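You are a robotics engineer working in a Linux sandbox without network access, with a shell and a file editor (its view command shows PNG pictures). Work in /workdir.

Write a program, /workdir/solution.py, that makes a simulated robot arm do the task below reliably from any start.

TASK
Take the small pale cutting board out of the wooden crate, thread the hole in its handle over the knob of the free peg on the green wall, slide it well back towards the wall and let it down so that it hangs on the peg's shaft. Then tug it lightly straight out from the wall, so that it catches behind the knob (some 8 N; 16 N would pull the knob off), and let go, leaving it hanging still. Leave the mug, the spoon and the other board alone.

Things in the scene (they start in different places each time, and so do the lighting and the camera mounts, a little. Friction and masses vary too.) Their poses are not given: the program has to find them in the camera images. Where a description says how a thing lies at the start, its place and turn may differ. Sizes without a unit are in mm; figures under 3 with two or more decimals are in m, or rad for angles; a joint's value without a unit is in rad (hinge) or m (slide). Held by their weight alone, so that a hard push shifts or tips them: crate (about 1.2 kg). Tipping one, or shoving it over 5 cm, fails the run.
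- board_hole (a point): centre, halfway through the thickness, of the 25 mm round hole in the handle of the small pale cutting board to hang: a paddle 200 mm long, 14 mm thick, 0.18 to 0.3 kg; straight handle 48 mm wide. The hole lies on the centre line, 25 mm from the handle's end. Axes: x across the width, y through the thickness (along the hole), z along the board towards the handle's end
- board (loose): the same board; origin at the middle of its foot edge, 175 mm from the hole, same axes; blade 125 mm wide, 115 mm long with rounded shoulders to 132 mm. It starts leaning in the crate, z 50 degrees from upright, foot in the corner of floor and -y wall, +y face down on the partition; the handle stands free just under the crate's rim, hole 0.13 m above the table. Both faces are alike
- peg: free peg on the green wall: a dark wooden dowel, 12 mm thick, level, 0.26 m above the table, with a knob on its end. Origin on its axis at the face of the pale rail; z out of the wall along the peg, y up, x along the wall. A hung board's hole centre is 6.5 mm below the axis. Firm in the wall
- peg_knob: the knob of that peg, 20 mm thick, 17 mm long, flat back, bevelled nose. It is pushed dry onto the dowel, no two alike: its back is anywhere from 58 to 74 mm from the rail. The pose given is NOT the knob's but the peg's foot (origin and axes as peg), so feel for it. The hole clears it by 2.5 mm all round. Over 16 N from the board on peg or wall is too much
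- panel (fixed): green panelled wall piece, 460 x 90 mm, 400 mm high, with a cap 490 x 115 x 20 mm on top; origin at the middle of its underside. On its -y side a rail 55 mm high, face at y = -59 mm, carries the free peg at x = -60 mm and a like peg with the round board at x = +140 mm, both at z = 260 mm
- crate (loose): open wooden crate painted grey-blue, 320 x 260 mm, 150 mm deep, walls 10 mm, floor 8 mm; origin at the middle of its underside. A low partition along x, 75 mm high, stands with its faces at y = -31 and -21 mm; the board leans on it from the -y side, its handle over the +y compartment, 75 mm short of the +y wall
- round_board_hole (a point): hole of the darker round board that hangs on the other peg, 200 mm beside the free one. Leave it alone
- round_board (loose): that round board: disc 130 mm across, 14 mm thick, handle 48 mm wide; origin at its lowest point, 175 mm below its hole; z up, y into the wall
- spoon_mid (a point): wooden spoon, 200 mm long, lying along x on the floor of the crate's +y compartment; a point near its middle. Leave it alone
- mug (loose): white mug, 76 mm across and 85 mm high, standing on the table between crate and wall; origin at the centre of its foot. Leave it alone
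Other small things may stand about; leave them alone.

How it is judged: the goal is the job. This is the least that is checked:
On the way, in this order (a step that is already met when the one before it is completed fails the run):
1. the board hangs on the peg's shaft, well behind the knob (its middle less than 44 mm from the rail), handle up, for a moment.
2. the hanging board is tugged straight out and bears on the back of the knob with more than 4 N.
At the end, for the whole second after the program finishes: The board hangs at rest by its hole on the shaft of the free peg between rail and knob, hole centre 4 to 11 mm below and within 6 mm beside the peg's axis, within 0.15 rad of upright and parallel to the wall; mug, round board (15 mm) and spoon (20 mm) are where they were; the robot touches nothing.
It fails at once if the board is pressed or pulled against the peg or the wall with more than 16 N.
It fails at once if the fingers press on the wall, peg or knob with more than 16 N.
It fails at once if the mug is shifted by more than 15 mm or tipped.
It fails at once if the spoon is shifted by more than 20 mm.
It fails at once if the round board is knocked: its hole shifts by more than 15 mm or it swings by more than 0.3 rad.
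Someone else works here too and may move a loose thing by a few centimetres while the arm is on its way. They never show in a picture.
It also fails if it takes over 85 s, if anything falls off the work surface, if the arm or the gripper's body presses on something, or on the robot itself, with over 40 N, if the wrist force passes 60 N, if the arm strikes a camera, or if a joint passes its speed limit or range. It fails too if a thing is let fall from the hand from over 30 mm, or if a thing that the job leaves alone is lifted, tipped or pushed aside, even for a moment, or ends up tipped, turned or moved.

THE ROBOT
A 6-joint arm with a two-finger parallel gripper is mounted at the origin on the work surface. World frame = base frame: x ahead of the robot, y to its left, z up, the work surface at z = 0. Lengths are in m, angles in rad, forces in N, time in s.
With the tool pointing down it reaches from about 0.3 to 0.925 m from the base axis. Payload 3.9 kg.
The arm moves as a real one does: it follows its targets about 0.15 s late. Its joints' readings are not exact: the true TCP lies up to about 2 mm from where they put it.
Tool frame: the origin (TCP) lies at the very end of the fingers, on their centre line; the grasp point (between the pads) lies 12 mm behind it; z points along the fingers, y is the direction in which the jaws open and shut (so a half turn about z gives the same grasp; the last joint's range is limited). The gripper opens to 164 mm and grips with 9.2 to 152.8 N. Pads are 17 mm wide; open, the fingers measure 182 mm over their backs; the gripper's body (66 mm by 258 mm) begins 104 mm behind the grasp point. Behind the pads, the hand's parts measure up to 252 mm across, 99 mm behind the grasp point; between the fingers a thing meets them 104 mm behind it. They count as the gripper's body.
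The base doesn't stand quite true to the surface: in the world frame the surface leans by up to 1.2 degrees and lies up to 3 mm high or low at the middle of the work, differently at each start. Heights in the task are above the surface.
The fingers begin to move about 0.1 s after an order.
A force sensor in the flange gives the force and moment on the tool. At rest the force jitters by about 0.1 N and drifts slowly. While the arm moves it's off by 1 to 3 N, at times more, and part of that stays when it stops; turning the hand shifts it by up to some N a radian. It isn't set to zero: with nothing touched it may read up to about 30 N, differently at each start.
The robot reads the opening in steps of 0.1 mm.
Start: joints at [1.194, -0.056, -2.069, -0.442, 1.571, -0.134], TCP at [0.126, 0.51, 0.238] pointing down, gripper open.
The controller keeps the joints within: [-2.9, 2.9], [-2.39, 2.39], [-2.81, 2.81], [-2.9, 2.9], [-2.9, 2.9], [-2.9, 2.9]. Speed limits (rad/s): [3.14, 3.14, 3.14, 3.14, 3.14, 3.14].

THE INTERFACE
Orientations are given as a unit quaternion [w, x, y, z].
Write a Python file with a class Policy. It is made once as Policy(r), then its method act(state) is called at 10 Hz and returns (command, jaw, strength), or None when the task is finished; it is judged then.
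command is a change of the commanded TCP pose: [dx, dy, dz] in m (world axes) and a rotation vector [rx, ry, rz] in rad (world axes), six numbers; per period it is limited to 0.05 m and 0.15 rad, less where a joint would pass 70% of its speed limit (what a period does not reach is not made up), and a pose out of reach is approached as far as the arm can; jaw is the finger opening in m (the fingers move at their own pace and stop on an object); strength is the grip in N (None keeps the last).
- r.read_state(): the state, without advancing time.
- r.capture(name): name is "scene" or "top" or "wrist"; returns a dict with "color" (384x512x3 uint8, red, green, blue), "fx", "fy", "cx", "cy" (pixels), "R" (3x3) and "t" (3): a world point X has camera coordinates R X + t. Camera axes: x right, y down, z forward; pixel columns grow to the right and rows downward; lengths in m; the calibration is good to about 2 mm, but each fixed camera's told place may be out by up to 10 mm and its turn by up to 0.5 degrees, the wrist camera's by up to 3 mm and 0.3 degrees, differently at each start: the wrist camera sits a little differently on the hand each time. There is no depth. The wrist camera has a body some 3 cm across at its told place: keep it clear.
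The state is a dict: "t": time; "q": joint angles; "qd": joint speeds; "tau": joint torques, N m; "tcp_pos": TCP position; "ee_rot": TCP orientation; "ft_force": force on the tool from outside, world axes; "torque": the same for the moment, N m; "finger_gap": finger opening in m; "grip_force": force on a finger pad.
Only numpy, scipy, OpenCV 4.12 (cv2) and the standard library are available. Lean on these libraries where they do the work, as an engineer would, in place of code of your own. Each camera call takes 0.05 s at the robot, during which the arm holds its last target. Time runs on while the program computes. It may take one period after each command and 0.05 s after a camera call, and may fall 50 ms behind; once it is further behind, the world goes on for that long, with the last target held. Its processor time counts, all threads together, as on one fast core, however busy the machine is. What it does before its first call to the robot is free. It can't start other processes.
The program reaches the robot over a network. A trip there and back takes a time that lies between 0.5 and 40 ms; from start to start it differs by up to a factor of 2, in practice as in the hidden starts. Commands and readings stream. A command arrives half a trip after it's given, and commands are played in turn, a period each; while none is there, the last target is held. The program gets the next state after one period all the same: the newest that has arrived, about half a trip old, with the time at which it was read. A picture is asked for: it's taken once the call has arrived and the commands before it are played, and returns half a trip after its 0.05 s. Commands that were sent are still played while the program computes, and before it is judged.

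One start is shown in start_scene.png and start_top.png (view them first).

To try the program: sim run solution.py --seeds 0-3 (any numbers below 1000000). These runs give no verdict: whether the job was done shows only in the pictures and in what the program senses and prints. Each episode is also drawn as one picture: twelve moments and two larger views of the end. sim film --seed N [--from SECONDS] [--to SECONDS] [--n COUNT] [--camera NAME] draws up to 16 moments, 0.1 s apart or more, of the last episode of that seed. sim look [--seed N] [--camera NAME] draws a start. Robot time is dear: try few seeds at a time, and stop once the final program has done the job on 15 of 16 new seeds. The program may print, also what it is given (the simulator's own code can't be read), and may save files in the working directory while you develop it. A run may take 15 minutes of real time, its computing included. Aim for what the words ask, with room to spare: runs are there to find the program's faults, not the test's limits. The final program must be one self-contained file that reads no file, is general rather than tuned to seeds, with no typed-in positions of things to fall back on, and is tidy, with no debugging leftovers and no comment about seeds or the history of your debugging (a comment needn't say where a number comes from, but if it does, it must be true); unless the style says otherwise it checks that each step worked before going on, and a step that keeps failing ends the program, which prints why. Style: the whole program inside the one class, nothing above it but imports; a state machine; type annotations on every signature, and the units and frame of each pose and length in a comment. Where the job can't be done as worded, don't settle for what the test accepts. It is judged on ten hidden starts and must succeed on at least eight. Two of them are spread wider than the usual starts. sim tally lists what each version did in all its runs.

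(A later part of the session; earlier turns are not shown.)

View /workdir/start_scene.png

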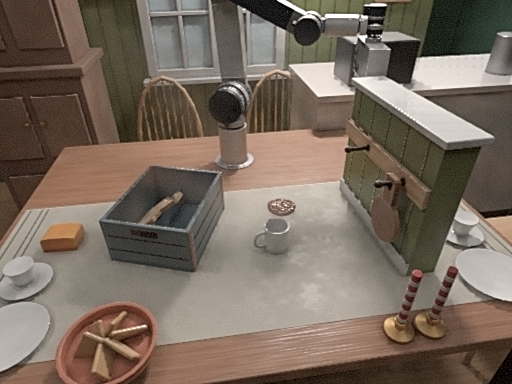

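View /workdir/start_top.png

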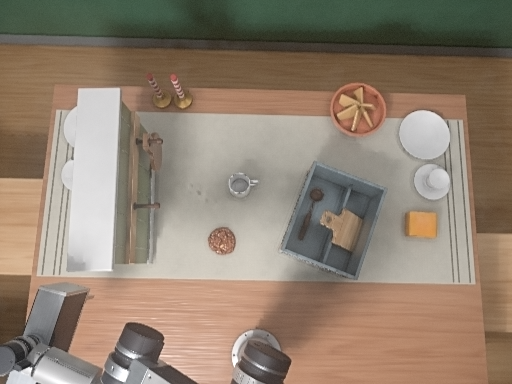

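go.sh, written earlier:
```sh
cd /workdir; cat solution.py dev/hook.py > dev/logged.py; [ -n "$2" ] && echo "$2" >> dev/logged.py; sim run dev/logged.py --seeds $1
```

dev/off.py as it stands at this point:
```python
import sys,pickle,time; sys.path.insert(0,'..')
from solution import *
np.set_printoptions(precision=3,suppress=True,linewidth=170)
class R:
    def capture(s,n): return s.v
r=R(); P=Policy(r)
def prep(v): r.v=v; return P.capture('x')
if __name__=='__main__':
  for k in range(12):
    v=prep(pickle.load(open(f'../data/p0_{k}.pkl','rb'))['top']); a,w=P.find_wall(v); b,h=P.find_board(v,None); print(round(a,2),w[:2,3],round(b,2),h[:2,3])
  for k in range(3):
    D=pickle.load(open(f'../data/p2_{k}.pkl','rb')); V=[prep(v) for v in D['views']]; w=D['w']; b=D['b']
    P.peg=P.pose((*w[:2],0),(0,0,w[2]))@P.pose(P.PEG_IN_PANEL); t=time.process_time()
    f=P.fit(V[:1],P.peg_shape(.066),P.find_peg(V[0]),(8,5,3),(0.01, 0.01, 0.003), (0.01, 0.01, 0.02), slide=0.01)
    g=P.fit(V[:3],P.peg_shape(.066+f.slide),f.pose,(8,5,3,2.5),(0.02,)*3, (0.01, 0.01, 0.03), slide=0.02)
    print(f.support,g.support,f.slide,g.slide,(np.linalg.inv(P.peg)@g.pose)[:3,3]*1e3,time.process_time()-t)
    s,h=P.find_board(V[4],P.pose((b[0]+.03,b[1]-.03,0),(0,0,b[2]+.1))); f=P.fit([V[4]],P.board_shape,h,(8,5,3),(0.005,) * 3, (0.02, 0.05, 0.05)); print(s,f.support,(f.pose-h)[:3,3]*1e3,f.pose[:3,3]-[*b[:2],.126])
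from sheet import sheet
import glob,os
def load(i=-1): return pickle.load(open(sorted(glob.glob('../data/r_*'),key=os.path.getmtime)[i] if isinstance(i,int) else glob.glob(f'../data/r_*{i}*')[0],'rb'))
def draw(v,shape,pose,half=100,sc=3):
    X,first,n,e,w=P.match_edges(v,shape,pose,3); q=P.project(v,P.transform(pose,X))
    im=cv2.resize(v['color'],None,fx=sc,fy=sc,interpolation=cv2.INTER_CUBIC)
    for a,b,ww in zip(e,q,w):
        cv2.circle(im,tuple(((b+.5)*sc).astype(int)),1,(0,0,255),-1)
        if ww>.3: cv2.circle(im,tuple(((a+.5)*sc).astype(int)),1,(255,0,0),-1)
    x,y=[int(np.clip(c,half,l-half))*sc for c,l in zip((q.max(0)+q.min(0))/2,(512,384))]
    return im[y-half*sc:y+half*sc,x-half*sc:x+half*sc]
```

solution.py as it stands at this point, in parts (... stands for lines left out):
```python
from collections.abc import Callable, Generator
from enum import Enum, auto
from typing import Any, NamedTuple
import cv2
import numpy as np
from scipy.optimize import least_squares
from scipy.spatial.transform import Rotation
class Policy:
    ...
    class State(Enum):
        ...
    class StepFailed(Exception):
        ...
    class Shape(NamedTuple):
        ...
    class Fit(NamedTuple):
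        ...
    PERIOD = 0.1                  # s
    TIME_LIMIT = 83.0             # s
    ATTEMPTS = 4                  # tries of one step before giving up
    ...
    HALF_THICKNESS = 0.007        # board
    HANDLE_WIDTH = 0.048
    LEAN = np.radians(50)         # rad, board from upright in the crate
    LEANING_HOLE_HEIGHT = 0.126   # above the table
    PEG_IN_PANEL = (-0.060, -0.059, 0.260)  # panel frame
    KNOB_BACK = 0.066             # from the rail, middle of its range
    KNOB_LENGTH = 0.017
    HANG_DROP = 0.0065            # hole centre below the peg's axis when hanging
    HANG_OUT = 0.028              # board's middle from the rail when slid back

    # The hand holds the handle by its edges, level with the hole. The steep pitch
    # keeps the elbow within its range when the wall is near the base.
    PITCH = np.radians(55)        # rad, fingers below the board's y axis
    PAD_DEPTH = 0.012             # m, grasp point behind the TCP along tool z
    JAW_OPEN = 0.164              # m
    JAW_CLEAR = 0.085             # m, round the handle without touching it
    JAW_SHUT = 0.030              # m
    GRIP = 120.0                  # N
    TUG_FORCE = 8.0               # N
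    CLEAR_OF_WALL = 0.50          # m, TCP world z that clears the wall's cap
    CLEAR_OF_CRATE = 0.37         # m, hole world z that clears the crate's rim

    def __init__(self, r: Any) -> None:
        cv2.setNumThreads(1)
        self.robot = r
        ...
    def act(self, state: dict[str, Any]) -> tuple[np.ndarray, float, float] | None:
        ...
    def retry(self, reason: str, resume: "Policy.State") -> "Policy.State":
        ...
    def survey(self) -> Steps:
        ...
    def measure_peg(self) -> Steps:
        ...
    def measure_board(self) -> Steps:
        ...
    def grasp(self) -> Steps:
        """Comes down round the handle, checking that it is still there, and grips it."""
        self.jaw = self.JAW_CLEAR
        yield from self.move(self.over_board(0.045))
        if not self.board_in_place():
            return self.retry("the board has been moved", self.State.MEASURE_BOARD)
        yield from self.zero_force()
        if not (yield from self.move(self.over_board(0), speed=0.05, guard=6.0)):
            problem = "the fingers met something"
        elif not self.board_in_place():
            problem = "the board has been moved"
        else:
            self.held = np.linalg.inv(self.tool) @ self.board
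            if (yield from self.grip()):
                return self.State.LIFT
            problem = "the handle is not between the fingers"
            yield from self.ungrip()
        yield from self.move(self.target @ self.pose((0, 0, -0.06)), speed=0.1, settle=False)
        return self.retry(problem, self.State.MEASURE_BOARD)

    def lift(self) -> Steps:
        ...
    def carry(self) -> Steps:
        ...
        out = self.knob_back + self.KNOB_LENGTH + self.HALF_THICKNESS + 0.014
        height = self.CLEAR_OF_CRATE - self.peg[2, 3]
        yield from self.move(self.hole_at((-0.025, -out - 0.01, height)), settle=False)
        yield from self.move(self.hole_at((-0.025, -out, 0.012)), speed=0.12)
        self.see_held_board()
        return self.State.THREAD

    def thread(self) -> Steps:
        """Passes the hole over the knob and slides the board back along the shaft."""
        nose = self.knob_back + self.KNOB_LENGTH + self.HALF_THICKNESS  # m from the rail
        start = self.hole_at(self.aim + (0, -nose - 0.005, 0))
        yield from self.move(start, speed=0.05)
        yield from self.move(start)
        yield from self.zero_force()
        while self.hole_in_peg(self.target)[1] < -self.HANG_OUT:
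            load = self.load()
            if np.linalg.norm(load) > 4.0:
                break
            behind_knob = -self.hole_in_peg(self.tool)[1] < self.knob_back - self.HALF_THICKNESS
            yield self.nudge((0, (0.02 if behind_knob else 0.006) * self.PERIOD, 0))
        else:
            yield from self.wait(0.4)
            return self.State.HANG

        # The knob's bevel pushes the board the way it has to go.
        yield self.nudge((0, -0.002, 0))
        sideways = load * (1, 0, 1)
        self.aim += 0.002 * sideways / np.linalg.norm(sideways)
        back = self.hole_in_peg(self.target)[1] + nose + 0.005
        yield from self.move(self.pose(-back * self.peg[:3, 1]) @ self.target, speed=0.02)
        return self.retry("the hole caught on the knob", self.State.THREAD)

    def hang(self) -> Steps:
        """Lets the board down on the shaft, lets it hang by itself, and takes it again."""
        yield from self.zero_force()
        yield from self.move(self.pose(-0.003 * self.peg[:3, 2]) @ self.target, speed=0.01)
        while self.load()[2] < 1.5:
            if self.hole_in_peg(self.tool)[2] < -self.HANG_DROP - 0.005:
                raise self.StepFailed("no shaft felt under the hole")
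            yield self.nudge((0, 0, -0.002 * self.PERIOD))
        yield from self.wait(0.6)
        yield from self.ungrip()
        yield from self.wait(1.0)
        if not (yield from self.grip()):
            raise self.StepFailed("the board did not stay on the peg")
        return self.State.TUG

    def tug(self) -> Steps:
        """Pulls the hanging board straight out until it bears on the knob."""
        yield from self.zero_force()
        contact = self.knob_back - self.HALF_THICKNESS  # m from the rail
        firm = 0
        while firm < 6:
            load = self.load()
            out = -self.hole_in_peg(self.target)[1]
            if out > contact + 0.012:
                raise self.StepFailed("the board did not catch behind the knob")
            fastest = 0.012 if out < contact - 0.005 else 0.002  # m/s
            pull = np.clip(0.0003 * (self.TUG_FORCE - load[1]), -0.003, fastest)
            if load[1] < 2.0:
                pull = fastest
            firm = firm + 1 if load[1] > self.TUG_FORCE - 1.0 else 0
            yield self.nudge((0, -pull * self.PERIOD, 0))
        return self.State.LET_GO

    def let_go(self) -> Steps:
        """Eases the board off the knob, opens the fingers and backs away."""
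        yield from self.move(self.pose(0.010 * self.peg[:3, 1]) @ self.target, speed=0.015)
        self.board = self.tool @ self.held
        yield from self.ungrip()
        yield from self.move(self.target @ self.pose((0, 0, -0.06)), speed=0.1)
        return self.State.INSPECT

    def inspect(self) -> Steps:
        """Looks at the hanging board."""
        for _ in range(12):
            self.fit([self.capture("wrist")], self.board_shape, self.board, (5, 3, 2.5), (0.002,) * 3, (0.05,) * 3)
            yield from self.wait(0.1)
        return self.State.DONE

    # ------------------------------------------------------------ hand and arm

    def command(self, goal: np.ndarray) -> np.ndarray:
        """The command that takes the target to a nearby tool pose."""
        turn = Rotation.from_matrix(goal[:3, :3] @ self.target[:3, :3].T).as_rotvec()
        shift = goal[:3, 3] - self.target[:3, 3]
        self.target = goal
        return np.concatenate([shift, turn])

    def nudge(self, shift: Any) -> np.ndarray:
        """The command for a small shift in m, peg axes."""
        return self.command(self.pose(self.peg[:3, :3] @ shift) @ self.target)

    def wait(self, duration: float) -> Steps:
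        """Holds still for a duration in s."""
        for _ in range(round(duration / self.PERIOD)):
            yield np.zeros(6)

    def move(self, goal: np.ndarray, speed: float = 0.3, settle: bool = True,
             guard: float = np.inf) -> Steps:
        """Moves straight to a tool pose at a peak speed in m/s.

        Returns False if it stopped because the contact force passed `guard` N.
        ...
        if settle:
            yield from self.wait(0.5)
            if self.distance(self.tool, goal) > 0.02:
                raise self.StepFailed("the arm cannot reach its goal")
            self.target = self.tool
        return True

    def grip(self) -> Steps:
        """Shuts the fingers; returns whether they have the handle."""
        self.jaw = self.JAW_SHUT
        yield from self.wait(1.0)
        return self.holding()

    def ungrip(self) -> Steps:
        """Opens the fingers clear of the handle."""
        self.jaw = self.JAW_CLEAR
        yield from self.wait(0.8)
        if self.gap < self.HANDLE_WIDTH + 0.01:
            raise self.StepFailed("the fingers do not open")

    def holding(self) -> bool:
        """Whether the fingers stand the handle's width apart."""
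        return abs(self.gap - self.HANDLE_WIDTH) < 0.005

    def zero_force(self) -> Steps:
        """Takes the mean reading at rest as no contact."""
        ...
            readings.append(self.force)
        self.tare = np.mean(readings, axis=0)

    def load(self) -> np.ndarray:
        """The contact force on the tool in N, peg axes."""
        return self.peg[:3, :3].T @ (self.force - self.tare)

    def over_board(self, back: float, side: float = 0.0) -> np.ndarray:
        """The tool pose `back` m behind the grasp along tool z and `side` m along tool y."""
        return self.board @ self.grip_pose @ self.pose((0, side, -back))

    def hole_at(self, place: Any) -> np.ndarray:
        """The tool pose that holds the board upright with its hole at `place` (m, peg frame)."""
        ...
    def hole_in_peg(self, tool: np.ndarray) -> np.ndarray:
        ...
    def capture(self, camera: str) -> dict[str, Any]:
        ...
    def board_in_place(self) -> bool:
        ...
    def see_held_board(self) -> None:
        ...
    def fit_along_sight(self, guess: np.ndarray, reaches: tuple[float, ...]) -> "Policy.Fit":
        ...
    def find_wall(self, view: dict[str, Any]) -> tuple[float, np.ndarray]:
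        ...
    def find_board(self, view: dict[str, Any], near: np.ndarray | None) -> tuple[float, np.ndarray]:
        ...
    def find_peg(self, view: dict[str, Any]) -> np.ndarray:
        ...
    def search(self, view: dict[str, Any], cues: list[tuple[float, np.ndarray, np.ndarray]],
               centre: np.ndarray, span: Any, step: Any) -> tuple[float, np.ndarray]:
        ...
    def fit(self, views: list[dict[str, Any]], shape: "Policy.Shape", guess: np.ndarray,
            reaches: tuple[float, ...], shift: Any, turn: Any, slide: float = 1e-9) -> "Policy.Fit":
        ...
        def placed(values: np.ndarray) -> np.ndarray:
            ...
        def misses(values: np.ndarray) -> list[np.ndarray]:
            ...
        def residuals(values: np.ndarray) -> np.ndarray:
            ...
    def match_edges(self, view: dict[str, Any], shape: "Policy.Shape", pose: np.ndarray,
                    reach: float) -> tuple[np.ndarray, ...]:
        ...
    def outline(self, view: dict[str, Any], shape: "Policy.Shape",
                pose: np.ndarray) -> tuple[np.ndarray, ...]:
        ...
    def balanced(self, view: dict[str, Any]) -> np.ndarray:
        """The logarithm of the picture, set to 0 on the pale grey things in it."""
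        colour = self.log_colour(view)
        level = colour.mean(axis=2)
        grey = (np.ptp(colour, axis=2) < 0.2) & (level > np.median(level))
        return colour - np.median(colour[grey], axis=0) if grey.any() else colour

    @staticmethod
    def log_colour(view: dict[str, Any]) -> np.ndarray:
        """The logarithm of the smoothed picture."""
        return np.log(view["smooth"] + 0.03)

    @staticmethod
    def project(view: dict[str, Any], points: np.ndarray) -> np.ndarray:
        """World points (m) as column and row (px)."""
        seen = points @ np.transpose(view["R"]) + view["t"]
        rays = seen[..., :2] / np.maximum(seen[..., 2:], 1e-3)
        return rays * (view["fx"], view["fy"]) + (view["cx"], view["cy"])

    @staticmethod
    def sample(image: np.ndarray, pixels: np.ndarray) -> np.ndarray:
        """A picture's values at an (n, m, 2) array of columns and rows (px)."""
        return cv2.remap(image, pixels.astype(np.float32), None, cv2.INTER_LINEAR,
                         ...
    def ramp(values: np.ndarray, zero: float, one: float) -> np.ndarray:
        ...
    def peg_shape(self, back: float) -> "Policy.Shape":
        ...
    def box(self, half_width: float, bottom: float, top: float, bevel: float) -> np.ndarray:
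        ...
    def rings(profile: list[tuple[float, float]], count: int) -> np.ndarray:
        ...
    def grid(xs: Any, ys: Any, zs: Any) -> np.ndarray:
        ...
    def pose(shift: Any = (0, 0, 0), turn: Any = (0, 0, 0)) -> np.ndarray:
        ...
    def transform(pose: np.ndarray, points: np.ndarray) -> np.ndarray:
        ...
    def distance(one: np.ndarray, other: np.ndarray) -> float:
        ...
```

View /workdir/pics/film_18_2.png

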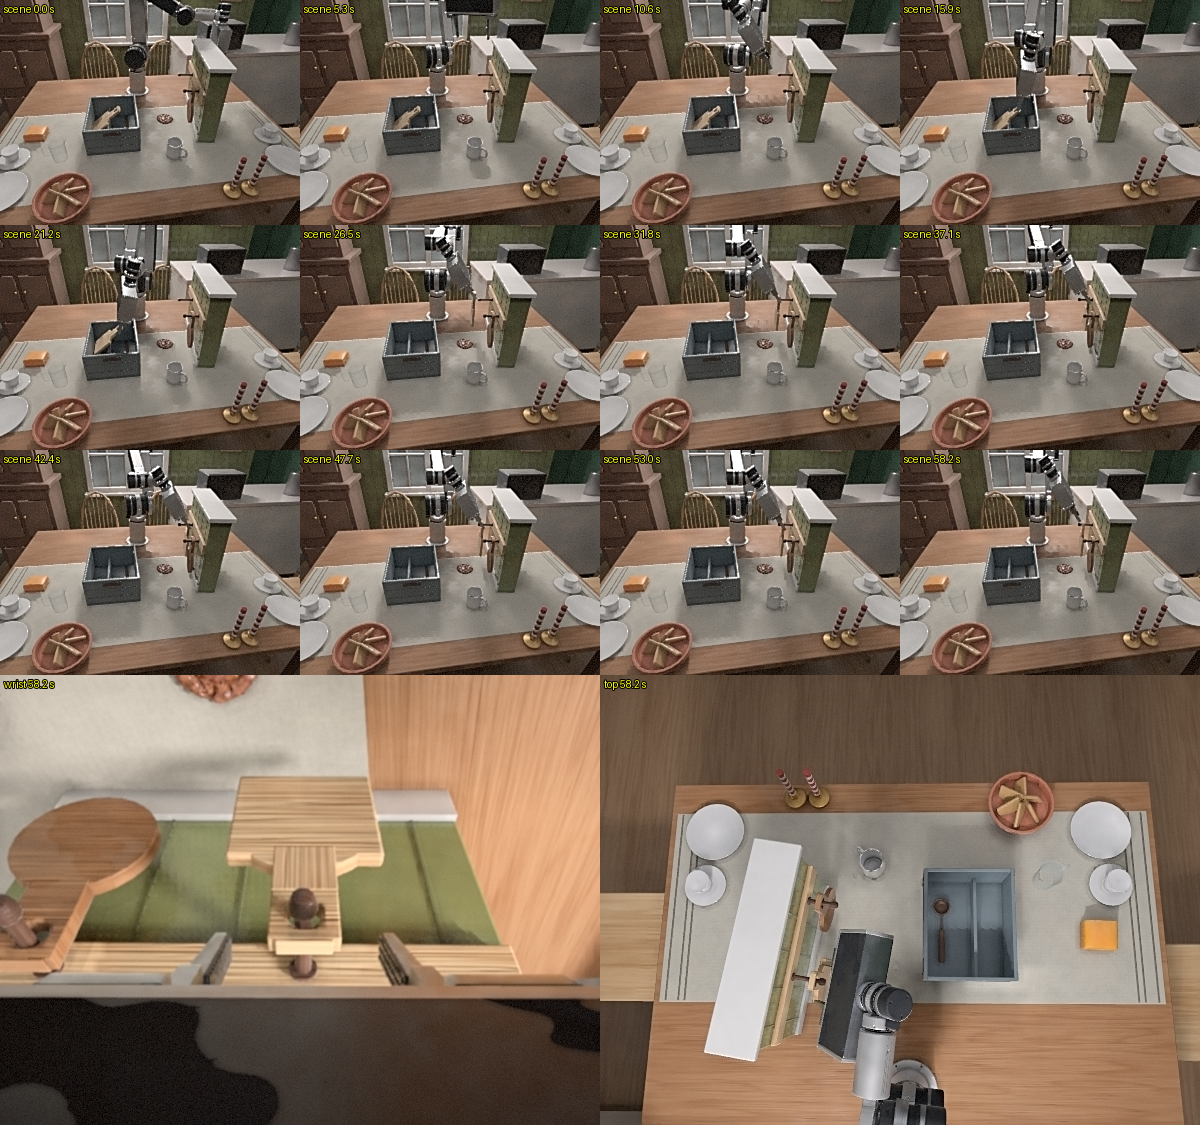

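```bash
cd /workdir/dev; cat > t10.py <<'E'
from off import *
np.set_printoptions(precision=2,suppress=True,linewidth=170)
D=load(sys.argv[1] if len(sys.argv)>1 else -1); V=[prep(v) for v in D['V']]; F=D['F']; inv=np.linalg.inv
print([v['state'][:9] for v in V[:12]])
sh=P.peg_shape(D['knob'])
for ii in ((1,2,3),(2,3),(1,2),(1,3),(1,),(2,),(3,)):
    f=P.fit([V[i] for i in ii],sh,D['peg'],(3,2.5),(.02,)*3,(.01,.01,.03),slide=.02); print('peg',ii,(inv(D['peg'])@f.pose)[:3,3]*1e3,round(f.slide*1e3,2),round(f.support,2))
B=F[3]['pose']
for ii in ((5,6),(4,5,6),(4,7,8),(4,5,6,7,8),(4,),(5,),(6,),(7,),(8,)):
    f=P.fit([V[i] for i in ii],P.board_shape,B,(3,2.5),(.02,)*3,(.05,)*3); print('board',ii,(inv(B)@f.pose)[:3,3]*1e3,round(f.support,2))
for k in (6,7):
    f=P.fit([V[F[k]['nv']-1]],P.board_shape,F[k]['pose'],(3,2.5),(.02,)*3,(.05,)*3); print('held free',(inv(F[k]['pose'])@f.pose)[:3,3]*1e3,f.support)
sheet([draw(V[9],P.board_shape,F[6]['pose'],100,4),draw(V[10],P.board_shape,F[7]['pose'],100,4),draw(V[10],sh,D['peg'],100,4),draw(V[11],sh,D['peg'],100,4)],'../pics/a.png',2)
E
python3 t10.py
```

View /workdir/pics/a.png

```text
['SURVEY', 'MEASURE_P', 'MEASURE_P', 'MEASURE_P', 'MEASURE_B', 'MEASURE_B', 'MEASURE_B', 'GRASP', 'GRASP', 'LIFT', 'CARRY', 'INSPECT']
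peg (1, 2, 3) [ 0.01 -0.08  0.09] -0.27 0.62
peg (2, 3) [-0.01 -0.44  0.15] -0.01 0.69
peg (1, 2) [ 0.16 -0.3  -0.38] -0.13 0.74
peg (1, 3) [-0.19  1.29  0.02] 0.03 0.8
peg (1,) [-0.23  8.19 -6.17] 2.24 0.85
peg (2,) [ 3.22 10.94 -8.53] 3.64 0.86
peg (3,) [-2.44  8.89 -4.77] 2.57 0.91
board (5, 6) [ 0.01 -0.06  0.06] 0.86
board (4, 5, 6) [-0.09 -0.21  0.18] 0.84
board (4, 7, 8) [ 0.29  0.07 -0.44] 0.87
board (4, 5, 6, 7, 8) [ 0.18 -0.01 -0.35] 0.82
board (4,) [-0.34 -1.65  1.63] 0.98
board (5,) [-0.24  0.83 -0.04] 0.94
board (6,) [-0.02  0.06 -1.17] 0.99
board (7,) [ 0.21 -0.17 -0.25] 0.99
board (8,) [ 0.43  0.12 -0.64] 0.97
held free [-0.    0.18 -0.1 ] 0.9714285714285714
held free [ 0.01  1.75 -1.2 ] 0.8754448398576512
```

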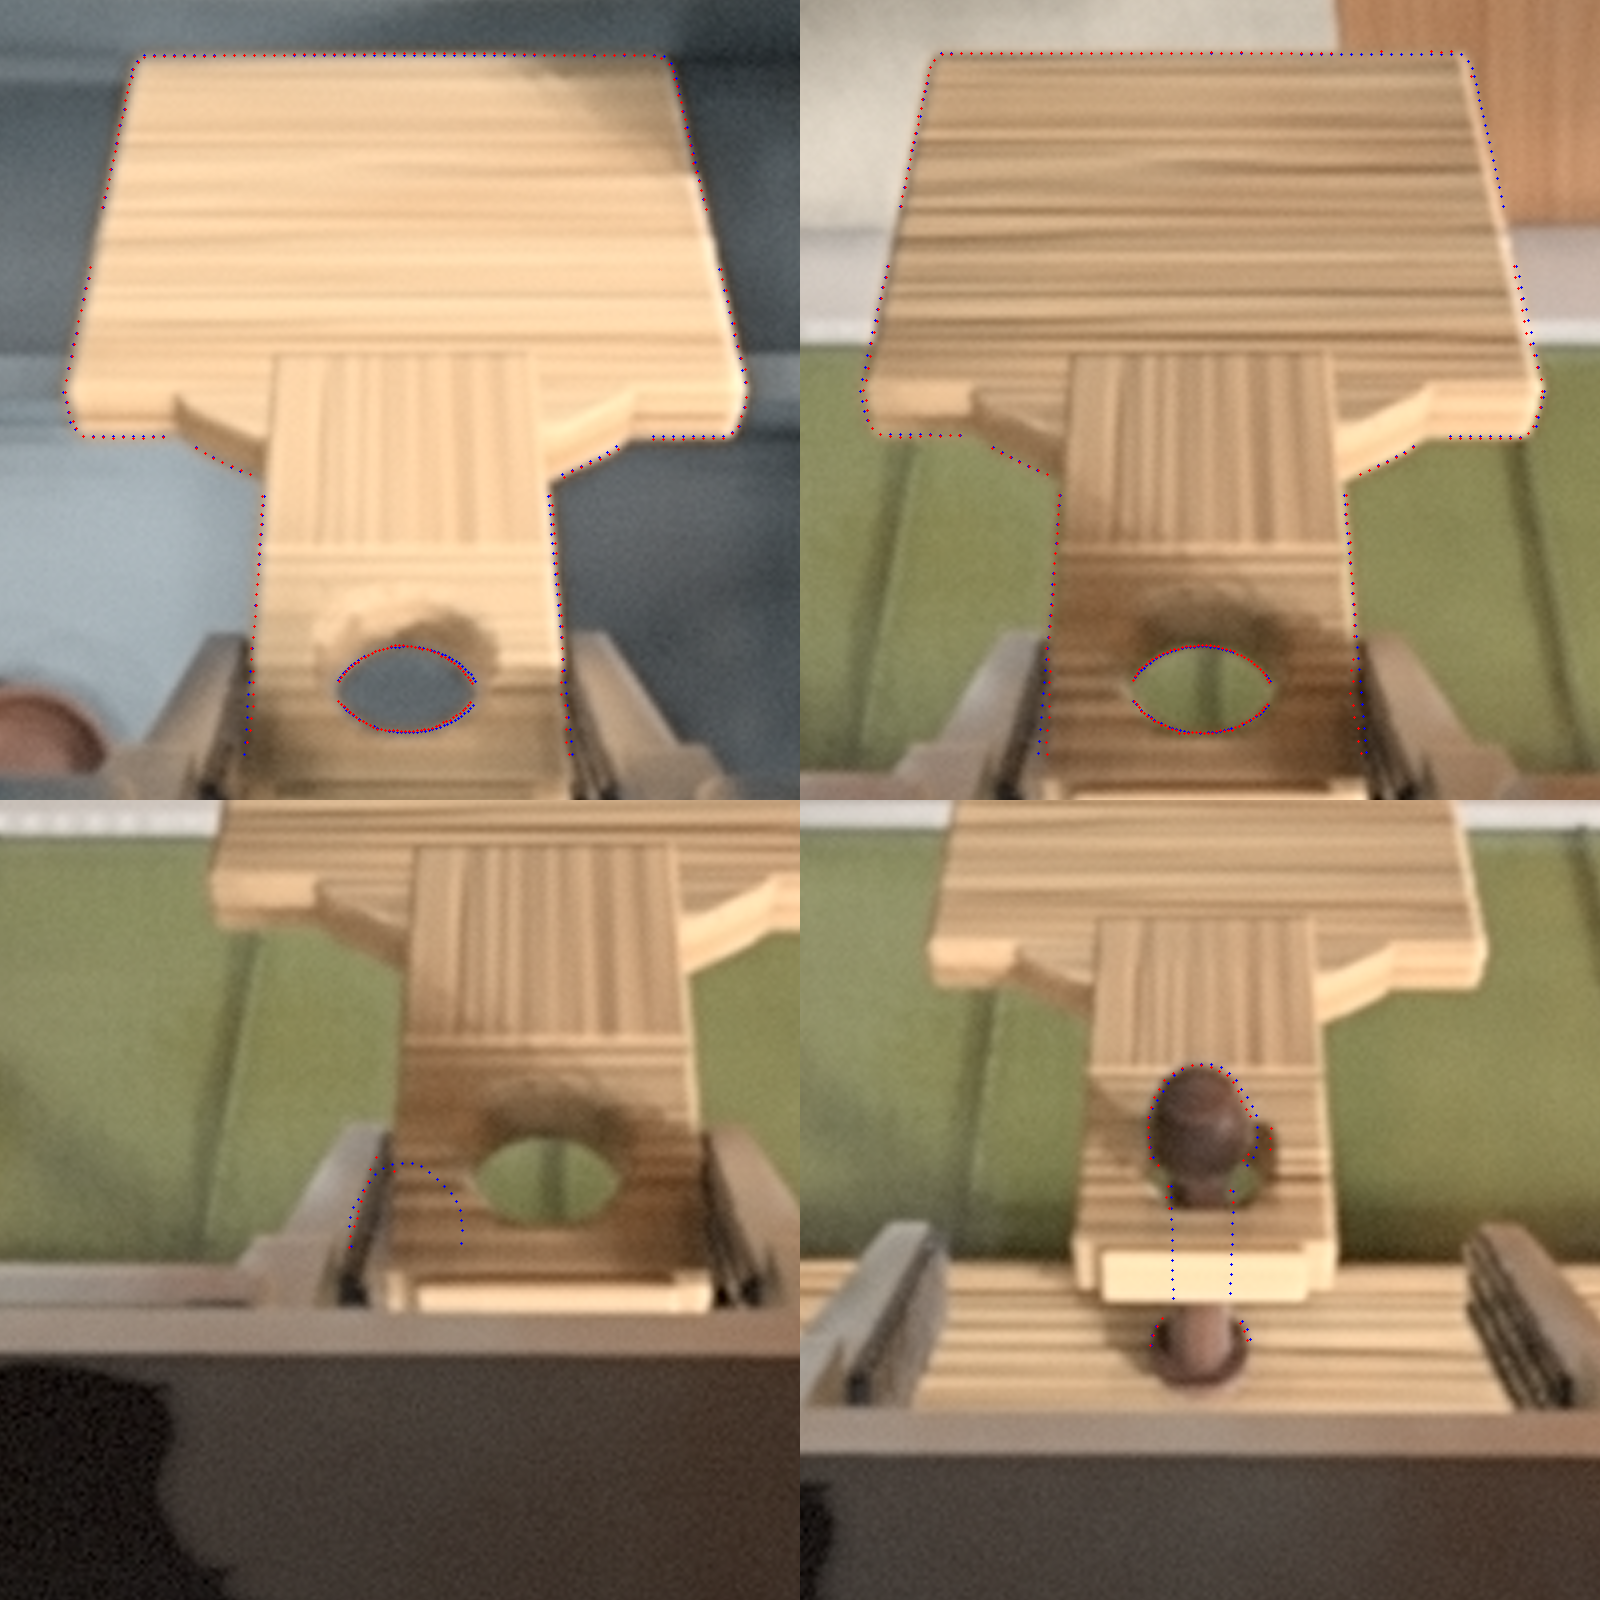

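```bash
cd /workdir; python3 - <<'E'
s=open('solution.py').read()
a=s.index('    def thread(self)'); b=s.index('    # ------------------------------------------------------------ hand and arm')
s=s[:a]+'''    def thread(self) -> Steps:
        """Passes the hole over the knob and slides the board back along the shaft."""
        nose = self.knob_back + self.KNOB_LENGTH + self.HALF_THICKNESS  # m from the rail
        start = self.hole_at(self.aim + (0, -nose - 0.005, 0))
        yield from self.move(start, speed=0.05)
        yield from self.zero_force()
        while (hole := self.hole_in_peg(self.target))[1] < -self.HANG_OUT:
            load = self.load()
            if load[1] < -5.0 or np.linalg.norm(load) > 8.0:
                yield self.nudge((0, -0.0015, 0))
                clear = self.hole_at((hole[0], -nose - 0.005, hole[2]))
                yield from self.move(clear, speed=0.015)
                self.aim = hole * (1, 0, 1) + 0.002 * self.sideways(load) / np.linalg.norm(load)
                return self.retry("the hole caught on the knob", self.State.THREAD)
            entered = nose + hole[1]  # m of the knob that have passed the board's far face
            speed = np.interp(entered, (0.012, 0.016, 0.030, 0.036), (0.004, 0.008, 0.008, 0.02))  # m/s
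            # Give way to the knob's bevel, which pushes the hole towards the axis.
            push = self.sideways(load)
            size = np.linalg.norm(push)
            give = 0.001 * push * (1 - 1.8 / size) if size > 1.8 else np.zeros(3)  # m/s
            yield self.nudge((give + (0, speed, 0)) * self.PERIOD)
        yield from self.wait(0.3)
        return self.State.HANG

    def hang(self) -> Steps:
        """Lets the board down on the shaft, lets it hang by itself, and takes it again."""
        yield from self.zero_force()
        top = self.hole_in_peg(self.target)[2]  # m, peg frame
        while self.load()[2] < 1.8:
            drop = top - self.hole_in_peg(self.target)[2]
            if drop > self.HANG_DROP + 0.005:
                raise self.StepFailed("no shaft is felt in the hole")
            yield self.nudge((0, 0, -(0.004 if drop < 0.003 else 0.002) * self.PERIOD))
        yield self.nudge((0, 0, 0.0004))  # takes back the travel that the arm lags behind
        for _ in range(5):
            yield self.ride(0.0, support=2.0)

        yield from self.ungrip(self.JAW_LOOSE)
        yield from self.wait(0.6)
        yield from self.zero_force()
        if not (yield from self.grip()):
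            raise self.StepFailed("the board did not stay on the peg")
        return self.State.TUG

    def tug(self) -> Steps:
        """Draws the hanging board out along the shaft until it bears on the knob."""
        first = -self.hole_in_peg(self.target)[1]        # m from the rail, as are the next two
        expected = self.knob_back - self.HALF_THICKNESS
        firm = 0                                         # periods at the full force
        while firm < 5:
            out, pull = -self.hole_in_peg(self.target)[1], self.load()[1]
            if out > expected + 0.010:
                raise self.StepFailed("the board did not catch behind the knob")
            speed = min(np.interp(out - first, (0, 0.003), (0.003, 0.010)),
                        np.interp(expected - out, (0.003, 0.006), (0.002, 0.010)))  # m/s
            if pull > 3.0 and (out > expected - 0.006 or pull > 5.0):
                speed = min(0.002, 0.0002 * (self.TUG_FORCE - pull))
            firm = firm + 1 if pull > self.TUG_FORCE - 1.0 else 0
            yield self.ride(-speed)
        if out < expected - 0.010:
            raise self.StepFailed("the board sticks on the shaft short of the knob")
        return self.State.LET_GO

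    def let_go(self) -> Steps:
        """Eases the board back off the knob, opens the fingers and backs away."""
        for speed in (0.002,) * 4 + (0.005,) * 2 + (0.008,) * 9 + (0.004,) * 2 + (0.0,) * 6:  # m/s
            yield self.ride(speed)
        self.board = self.tool @ self.held
        yield from self.ungrip(self.JAW_CLEAR)
        yield from self.move(self.target @ self.pose((0, 0, -0.06)), speed=0.1)
        return self.State.INSPECT

    def inspect(self) -> Steps:
        """Watches the board until it is seen to hang still on the shaft."""
        poses = []
        for _ in range(3):
            seen = self.fit_along_sight(self.board, (5, 3, 2.5))
            if seen.support < 0.4:
                return self.retry("the board is not seen on the peg", self.State.INSPECT)
            poses.append(np.linalg.inv(self.peg) @ seen.pose)
            yield from self.wait(0.1)
        tilts = Rotation.from_matrix(np.array(poses)[:, :3, :3]).as_rotvec()  # rad, peg axes
        if np.ptp(tilts[:, :2], axis=0).max() > 0.006:
            return self.State.INSPECT
        side, _, height = poses[-1][:3, 3]
        if np.hypot(side, height + self.HANG_DROP) > 0.006 or np.linalg.norm(tilts[-1]) > 0.15:
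            return self.retry("the board does not hang straight", self.State.INSPECT)
        print("The board hangs still on the peg.")
        return self.State.DONE

'''+s[b:]
s=s.replace('''    def wait(self,''','''    def ride(self, speed: float, support: float = 0.5) -> np.ndarray:
        """The command to slide towards the wall at `speed` m/s with the board on the shaft.

        The height is adjusted until the hand feels `support` N upwards.
        """
        rise = np.clip(0.00015 * (self.load()[2] - support), -0.0005, 0.0015)  # m/s
        return self.nudge(np.array([0, speed, rise]) * self.PERIOD)

    def wait(self,''')
a=s.index('    def grip(self)'); b=s.index('    def holding')
s=s[:a]+'''    def grip(self) -> Steps:
        """Shuts the fingers; returns whether they have the handle."""
        self.jaw = self.JAW_SHUT
        yield from self.wait(0.5 + (self.gap - self.HANDLE_WIDTH) / self.JAW_SPEED)
        return self.holding()

    def ungrip(self, opening: float) -> Steps:
        """Opens the fingers from the handle to an opening in m."""
        self.jaw = opening
        yield from self.wait(0.3 + (opening - self.gap) / self.JAW_SPEED)
        if self.gap < self.HANDLE_WIDTH + 0.005:
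            raise self.StepFailed("the fingers do not open")

'''+s[b:]
s=s.replace("            yield from self.ungrip()\n","            yield from self.ungrip(self.JAW_CLEAR)\n")
s=s.replace("    JAW_SHUT = 0.030              # m\n","    JAW_LOOSE = 0.060             # m, just lets the handle go\n    JAW_SHUT = 0.030              # m\n    JAW_SPEED = 0.12              # m/s, a little under the fingers' pace\n")
s=s.replace('''    def over_board(''','''    @staticmethod
    def sideways(load: np.ndarray) -> np.ndarray:
        """The part of a force (N, peg axes) that acts across the peg."""
        return load * (1, 0, 1)

    def over_board(''')
s=s.replace("TUG_FORCE = 8.0 ","TUG_FORCE = 8.5 ").replace("8.5               # N","8.5               # N, with the drag of the shaft")
open('solution.py','w').write(s)
E
cat > dev/summ.py <<'E'
from off import *
np.set_printoptions(precision=1,suppress=True,linewidth=200,floatmode='fixed')
n=int(sys.argv[1]); inv=np.linalg.inv
for f in sorted(glob.glob('../data/r_*'),key=os.path.getmtime)[-n:]:
    D=pickle.load(open(f,'rb')); S=lambda n:[l for l in D['L'] if l['state']==n]
    try:
        th=[l for l in S('THREAD') if l['holet'][1]>-(D['knob']+.0285)]; h=[l for l in S('HANG') if l['holet'][2]<th[-1]['holet'][2]-.001]; t=S('TUG')
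        c=next(l for l in h if l['load'][2]>1.8); k=[l for l in t if l['load'][1]>6]; fin=inv(D['peg'])@D['F'][-1]['pose']
        mx=lambda L:max(np.linalg.norm(l['load']) for l in L)
        print(f[10:-4],f"T {D['L'][-1]['t']:.0f} peg",D['peg'][:3,3]*1e3,f"yaw {np.arctan2(D['peg'][1,0],D['peg'][0,0]):.2f} knob {D['knob']*1e3:.1f} | dz {c['hole'][2]*1e3+6.5:.1f} dy {k[0]['hole'][1]*1e3+D['knob']*1e3-7:.1f} give",th[-1]['holet'][[0,2]]*1e3,f"Fthr {mx(th):.1f} Fhang {mx(h):.1f} Ftug {mx(t):.1f} pull {max(l['load'][1] for l in t):.1f} out {-c['hole'][1]*1e3:.0f} end",fin[:3,3]*1e3,np.degrees(Rotation.from_matrix(fin[:3,:3]).as_rotvec()),'sup',round(min(x['support'] for x in D['F']),2),'q3',round(min(l['q'][2] for l in D['L']),2))
    except Exception as e: print(f,'ERR',repr(e),D['L'][-1]['state'])
E
bash dev/go.sh 3-6 | grep -v "fit INSPECT"; cd dev; python3 summ.py 4
```

```text
seed 3: ran (54.93 s, 0.23 s of it while the program computed)
  peaks (forces smoothed over 0.04 s; joint_speed as a share of its limit): {'wrist_N': 8.02, 'joint_speed': 0.3}
  printed:
    0.0 SURVEY [0. 0. 0.] 164.0
    4.4 MEASURE_PEG [0. 0. 0.] 164.0
      fit MEASURE_PEG t=7.0 sup 0.90 d [ 0.38 -1.79 -2.14] [ 0.02 -0.   -1.1 ] -4.1
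      fit MEASURE_PEG t=9.6 sup 0.66 d [ 0.16 -2.44  1.75] [-0.13  0.   -1.3 ] -0.1
    10.2 MEASURE_BOARD [0. 0. 0.] 164.0
      fit MEASURE_BOARD t=12.2 sup 0.98 d [-3.69  0.36  2.98] [ 1.21  0.31 -2.72] -0.0
      fit MEASURE_BOARD t=14.6 sup 0.91 d [-0.18  1.66 -1.85] [-0.39 -0.11  0.24] 0.0
    14.6 GRASP [0. 0. 0.] 164.0
      fit GRASP t=15.7 sup 0.97 d [ 0.18 -0.   -0.31] [ 0.06  0.14 -0.08] 0.0
      fit GRASP t=18.1 sup 1.00 d [ 0.19 -0.   -0.56] [0.05 0.15 0.05] -0.0
    19.0 LIFT [  22.97 -422.27 -135.48] 47.2
      fit LIFT t=20.4 sup 0.98 d [ 1.05  0.   -0.49] [0.08 0.38 0.54] -0.0
    21.6 CARRY [  25.7  -408.37   95.12] 47.2
      fit CARRY t=25.1 sup 0.88 d [ 0.05  0.   -0.14] [ 0.03 -0.02 -0.06] -0.0
    25.1 THREAD [-24.84 -99.88  12.1 ] 47.2
    35.6 HANG [ -0.06 -26.46  -0.12] 47.2
    40.5 TUG [ -0.23 -26.34  -5.53] 47.2
    48.6 LET_GO [ -0.06 -57.7   -5.7 ] 47.2
    53.0 INSPECT [ -0.69 -83.42  43.09] 85.0
    The board hangs still on the peg.
    53.6 DONE [ -0.64 -83.45  43.2 ] 85.0
    /workdir/data/r_-0.0178_22143.pkl knob 61.9 peg [0.46 0.32 0.26]
seed 4: ran (54.35 s, 0.24 s of it while the program computed)
  peaks (forces smoothed over 0.04 s; joint_speed as a share of its limit): {'wrist_N': 8.17, 'joint_speed': 0.31}
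  printed:
    0.0 SURVEY [0. 0. 0.] 164.0
    4.4 MEASURE_PEG [0. 0. 0.] 164.0
      fit MEASURE_PEG t=7.3 sup 0.88 d [ 0.42 -1.21 -1.49] [0.01 0.01 0.16] -7.0
      fit MEASURE_PEG t=9.9 sup 0.72 d [-0.   -4.39  3.12] [-0.21 -0.01  0.17] -1.0
    10.6 MEASURE_BOARD [0. 0. 0.] 164.0
      fit MEASURE_BOARD t=12.7 sup 1.00 d [-3.17 -3.17  2.03] [ 0.33 -3.15  3.31] 0.0
      fit MEASURE_BOARD t=15.1 sup 0.92 d [ 0.14  0.04 -0.42] [-0.06  0.02 -0.05] 0.0
    15.1 GRASP [0. 0. 0.] 164.0
      fit GRASP t=16.1 sup 0.96 d [ 0.06  0.   -0.32] [-0.02  0.05 -0.09] -0.0
      fit GRASP t=18.5 sup 1.00 d [ 0.17  0.   -0.56] [-0.    0.11 -0.09] -0.0
    19.3 LIFT [  59.85 -356.23 -133.52] 47.3
      fit LIFT t=20.7 sup 0.95 d [ 1.08  0.   -0.56] [0.16 0.33 0.03] -0.0
    21.9 CARRY [  53.79 -343.74   94.18] 47.3
      fit CARRY t=25.3 sup 0.93 d [ 0.09  0.   -0.09] [-0.04  0.02  0.03] -0.0
    25.3 THREAD [-24.81 -95.96  12.18] 47.3
    35.7 HANG [ -0.05 -26.82  -0.15] 47.3
    40.9 TUG [ -0.08 -26.78  -5.96] 47.3
    48.1 LET_GO [ -0.47 -53.59  -5.8 ] 47.3
    52.5 INSPECT [ -0.4  -79.02  43.61] 85.0
    The board hangs still on the peg.
    53.0 DONE [ -0.36 -79.05  43.7 ] 85.0
    /workdir/data/r_0.0082_22150.pkl knob 58.0 peg [0.49 0.31 0.26]
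seed 5: ran (55.7 s, 0.32 s of it while the program computed)
  peaks (forces smoothed over 0.04 s; joint_speed as a share of its limit): {'wrist_N': 8.2, 'joint_speed': 0.31}
  printed:
    0.0 SURVEY [0. 0. 0.] 164.0
    4.4 MEASURE_PEG [0. 0. 0.] 164.0
      fit MEASURE_PEG t=7.2 sup 1.00 d [ 0.22 -0.61 -1.94] [ 0.03 -0.01 -0.31] -5.8
      fit MEASURE_PEG t=9.8 sup 0.79 d [ 0.1  -6.37  4.97] [ 0.15 -0.04 -0.33] -1.8
    10.5 MEASURE_BOARD [0. 0. 0.] 164.0
      fit MEASURE_BOARD t=13.0 sup 0.98 d [-1.25  0.01 -0.29] [ 1.53  1.2  -1.42] -0.0
      fit MEASURE_BOARD t=15.5 sup 0.75 d [ 0.38  1.87 -2.28] [-0.29  0.01 -0.12] 0.0
    15.5 GRASP [0. 0. 0.] 164.0
      fit GRASP t=16.6 sup 0.95 d [ 0.03 -0.   -0.4 ] [0.18 0.04 0.09] 0.0
      fit GRASP t=19.0 sup 1.00 d [ 0.14 -0.   -0.71] [0.26 0.05 0.34] -0.0
    19.9 LIFT [  19.53 -555.95 -138.76] 47.2
      fit LIFT t=21.2 sup 0.96 d [ 0.35  0.   -0.65] [0.4  0.16 0.2 ] -0.0
    22.4 CARRY [  19.86 -541.04   93.91] 47.2
      fit CARRY t=26.6 sup 0.74 d [-0.46  0.    0.41] [-0.4  -0.39 -0.08] -0.0
    26.6 THREAD [-25.37 -96.38  12.67] 47.2
    37.0 HANG [ -0.06 -27.27  -0.15] 47.2
    41.6 TUG [ -0.16 -27.19  -4.82] 47.2
    49.4 LET_GO [ -0.37 -54.19  -5.14] 47.2
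    53.8 INSPECT [  0.04 -79.72  44.1 ] 85.0
    The board hangs still on the peg.
    54.4 DONE [  0.09 -79.74  44.21] 85.0
    /workdir/data/r_-0.0064_22145.pkl knob 58.4 peg [0.5  0.32 0.26]
seed 6: ran (55.05 s, 0.25 s of it while the program computed)
  peaks (forces smoothed over 0.04 s; joint_speed as a share of its limit): {'wrist_N': 7.81, 'joint_speed': 0.28}
  printed:
    0.0 SURVEY [0. 0. 0.] 164.0
    4.3 MEASURE_PEG [0. 0. 0.] 164.0
      fit MEASURE_PEG t=7.0 sup 1.00 d [ 0.17  2.13 -1.15] [ 0.07 -0.    0.02] 3.1
      fit MEASURE_PEG t=9.7 sup 0.86 d [  0.03 -12.9    9.23] [-0.04  0.04  0.05] -4.1
    10.3 MEASURE_BOARD [0. 0. 0.] 164.0
      fit MEASURE_BOARD t=12.4 sup 0.98 d [ 0.87 -6.97  7.43] [1.16 0.67 0.35] 0.0
      fit MEASURE_BOARD t=14.8 sup 0.80 d [-0.02  1.26 -1.6 ] [-0.37 -0.07  0.15] 0.0
    14.8 GRASP [0. 0. 0.] 164.0
      fit GRASP t=15.9 sup 0.94 d [ 0.13 -0.   -0.14] [-0.09  0.09  0.04] 0.0
      fit GRASP t=18.3 sup 0.99 d [ 0.12 -0.   -0.22] [-0.1   0.05 -0.05] -0.0
    19.1 LIFT [  26.47 -471.18 -134.31] 47.2
      fit LIFT t=20.5 sup 0.98 d [ 0.22  0.   -0.19] [-0.09  0.04 -0.13] -0.0
    21.7 CARRY [  29.7  -456.64   88.99] 47.2
      fit CARRY t=25.3 sup 0.91 d [0.17 0.   0.08] [-0.29  0.02  0.18] -0.0
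    25.3 THREAD [ -24.73 -102.93   12.31] 47.2
    36.0 HANG [ -0.05 -27.85  -0.16] 47.2
    40.8 TUG [ -0.14 -27.78  -5.23] 47.2
    48.8 LET_GO [ -0.43 -61.6   -5.22] 47.2
    53.2 INSPECT [ -0.16 -87.38  43.94] 85.0
    The board hangs still on the peg.
    53.7 DONE [ -0.11 -87.41  44.04] 85.0
    /workdir/data/r_-0.0026_22152.pkl knob 65.0 peg [0.45 0.38 0.27]
seed 3 drawn, picture: /workdir/pics/film_22_3.png
seed 4 drawn, picture: /workdir/pics/film_22_4.png
seed 5 drawn, picture: /workdir/pics/film_22_5.png
seed 6 drawn, picture: /workdir/pics/film_22_6.png
4 run
-0.0178_22143 T 54 peg [458.4 318.7 259.6] yaw 0.01 knob 61.9 | dz 1.2 dy -2.8 give [-0.1 -0.1] Fthr 1.4 Fhang 7.2 Ftug 8.4 pull 8.0 out 26 end [ -0.1 -49.2  -4.6] [ 0.9 -0.9 -0.1] sup 0.66 q3 -2.42
-0.0064_22145 T 54 peg [498.3 319.3 263.0] yaw -0.10 knob 58.4 | dz 1.8 dy -2.8 give [-0.0 -0.1] Fthr 1.3 Fhang 8.8 Ftug 8.4 pull 8.1 out 27 end [  0.3 -45.6  -5.1] [1.2 0.8 0.3] sup 0.74 q3 -2.43
0.0082_22150 T 53 peg [494.1 310.7 261.6] yaw -0.18 knob 58.0 | dz 0.7 dy -2.6 give [-0.0 -0.1] Fthr 1.5 Fhang 8.6 Ftug 8.0 pull 7.7 out 27 end [ -0.5 -44.9  -4.8] [ 0.1  0.9 -0.1] sup 0.72 q3 -2.48
-0.0026_22152 T 54 peg [446.6 381.1 268.1] yaw -0.06 knob 65.0 | dz 1.5 dy -3.6 give [-0.0 -0.1] Fthr 1.3 Fhang 8.4 Ftug 8.4 pull 8.1 out 28 end [ -0.4 -52.8  -4.3] [0.6 1.1 0.1] sup 0.75 q3 -2.42
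```

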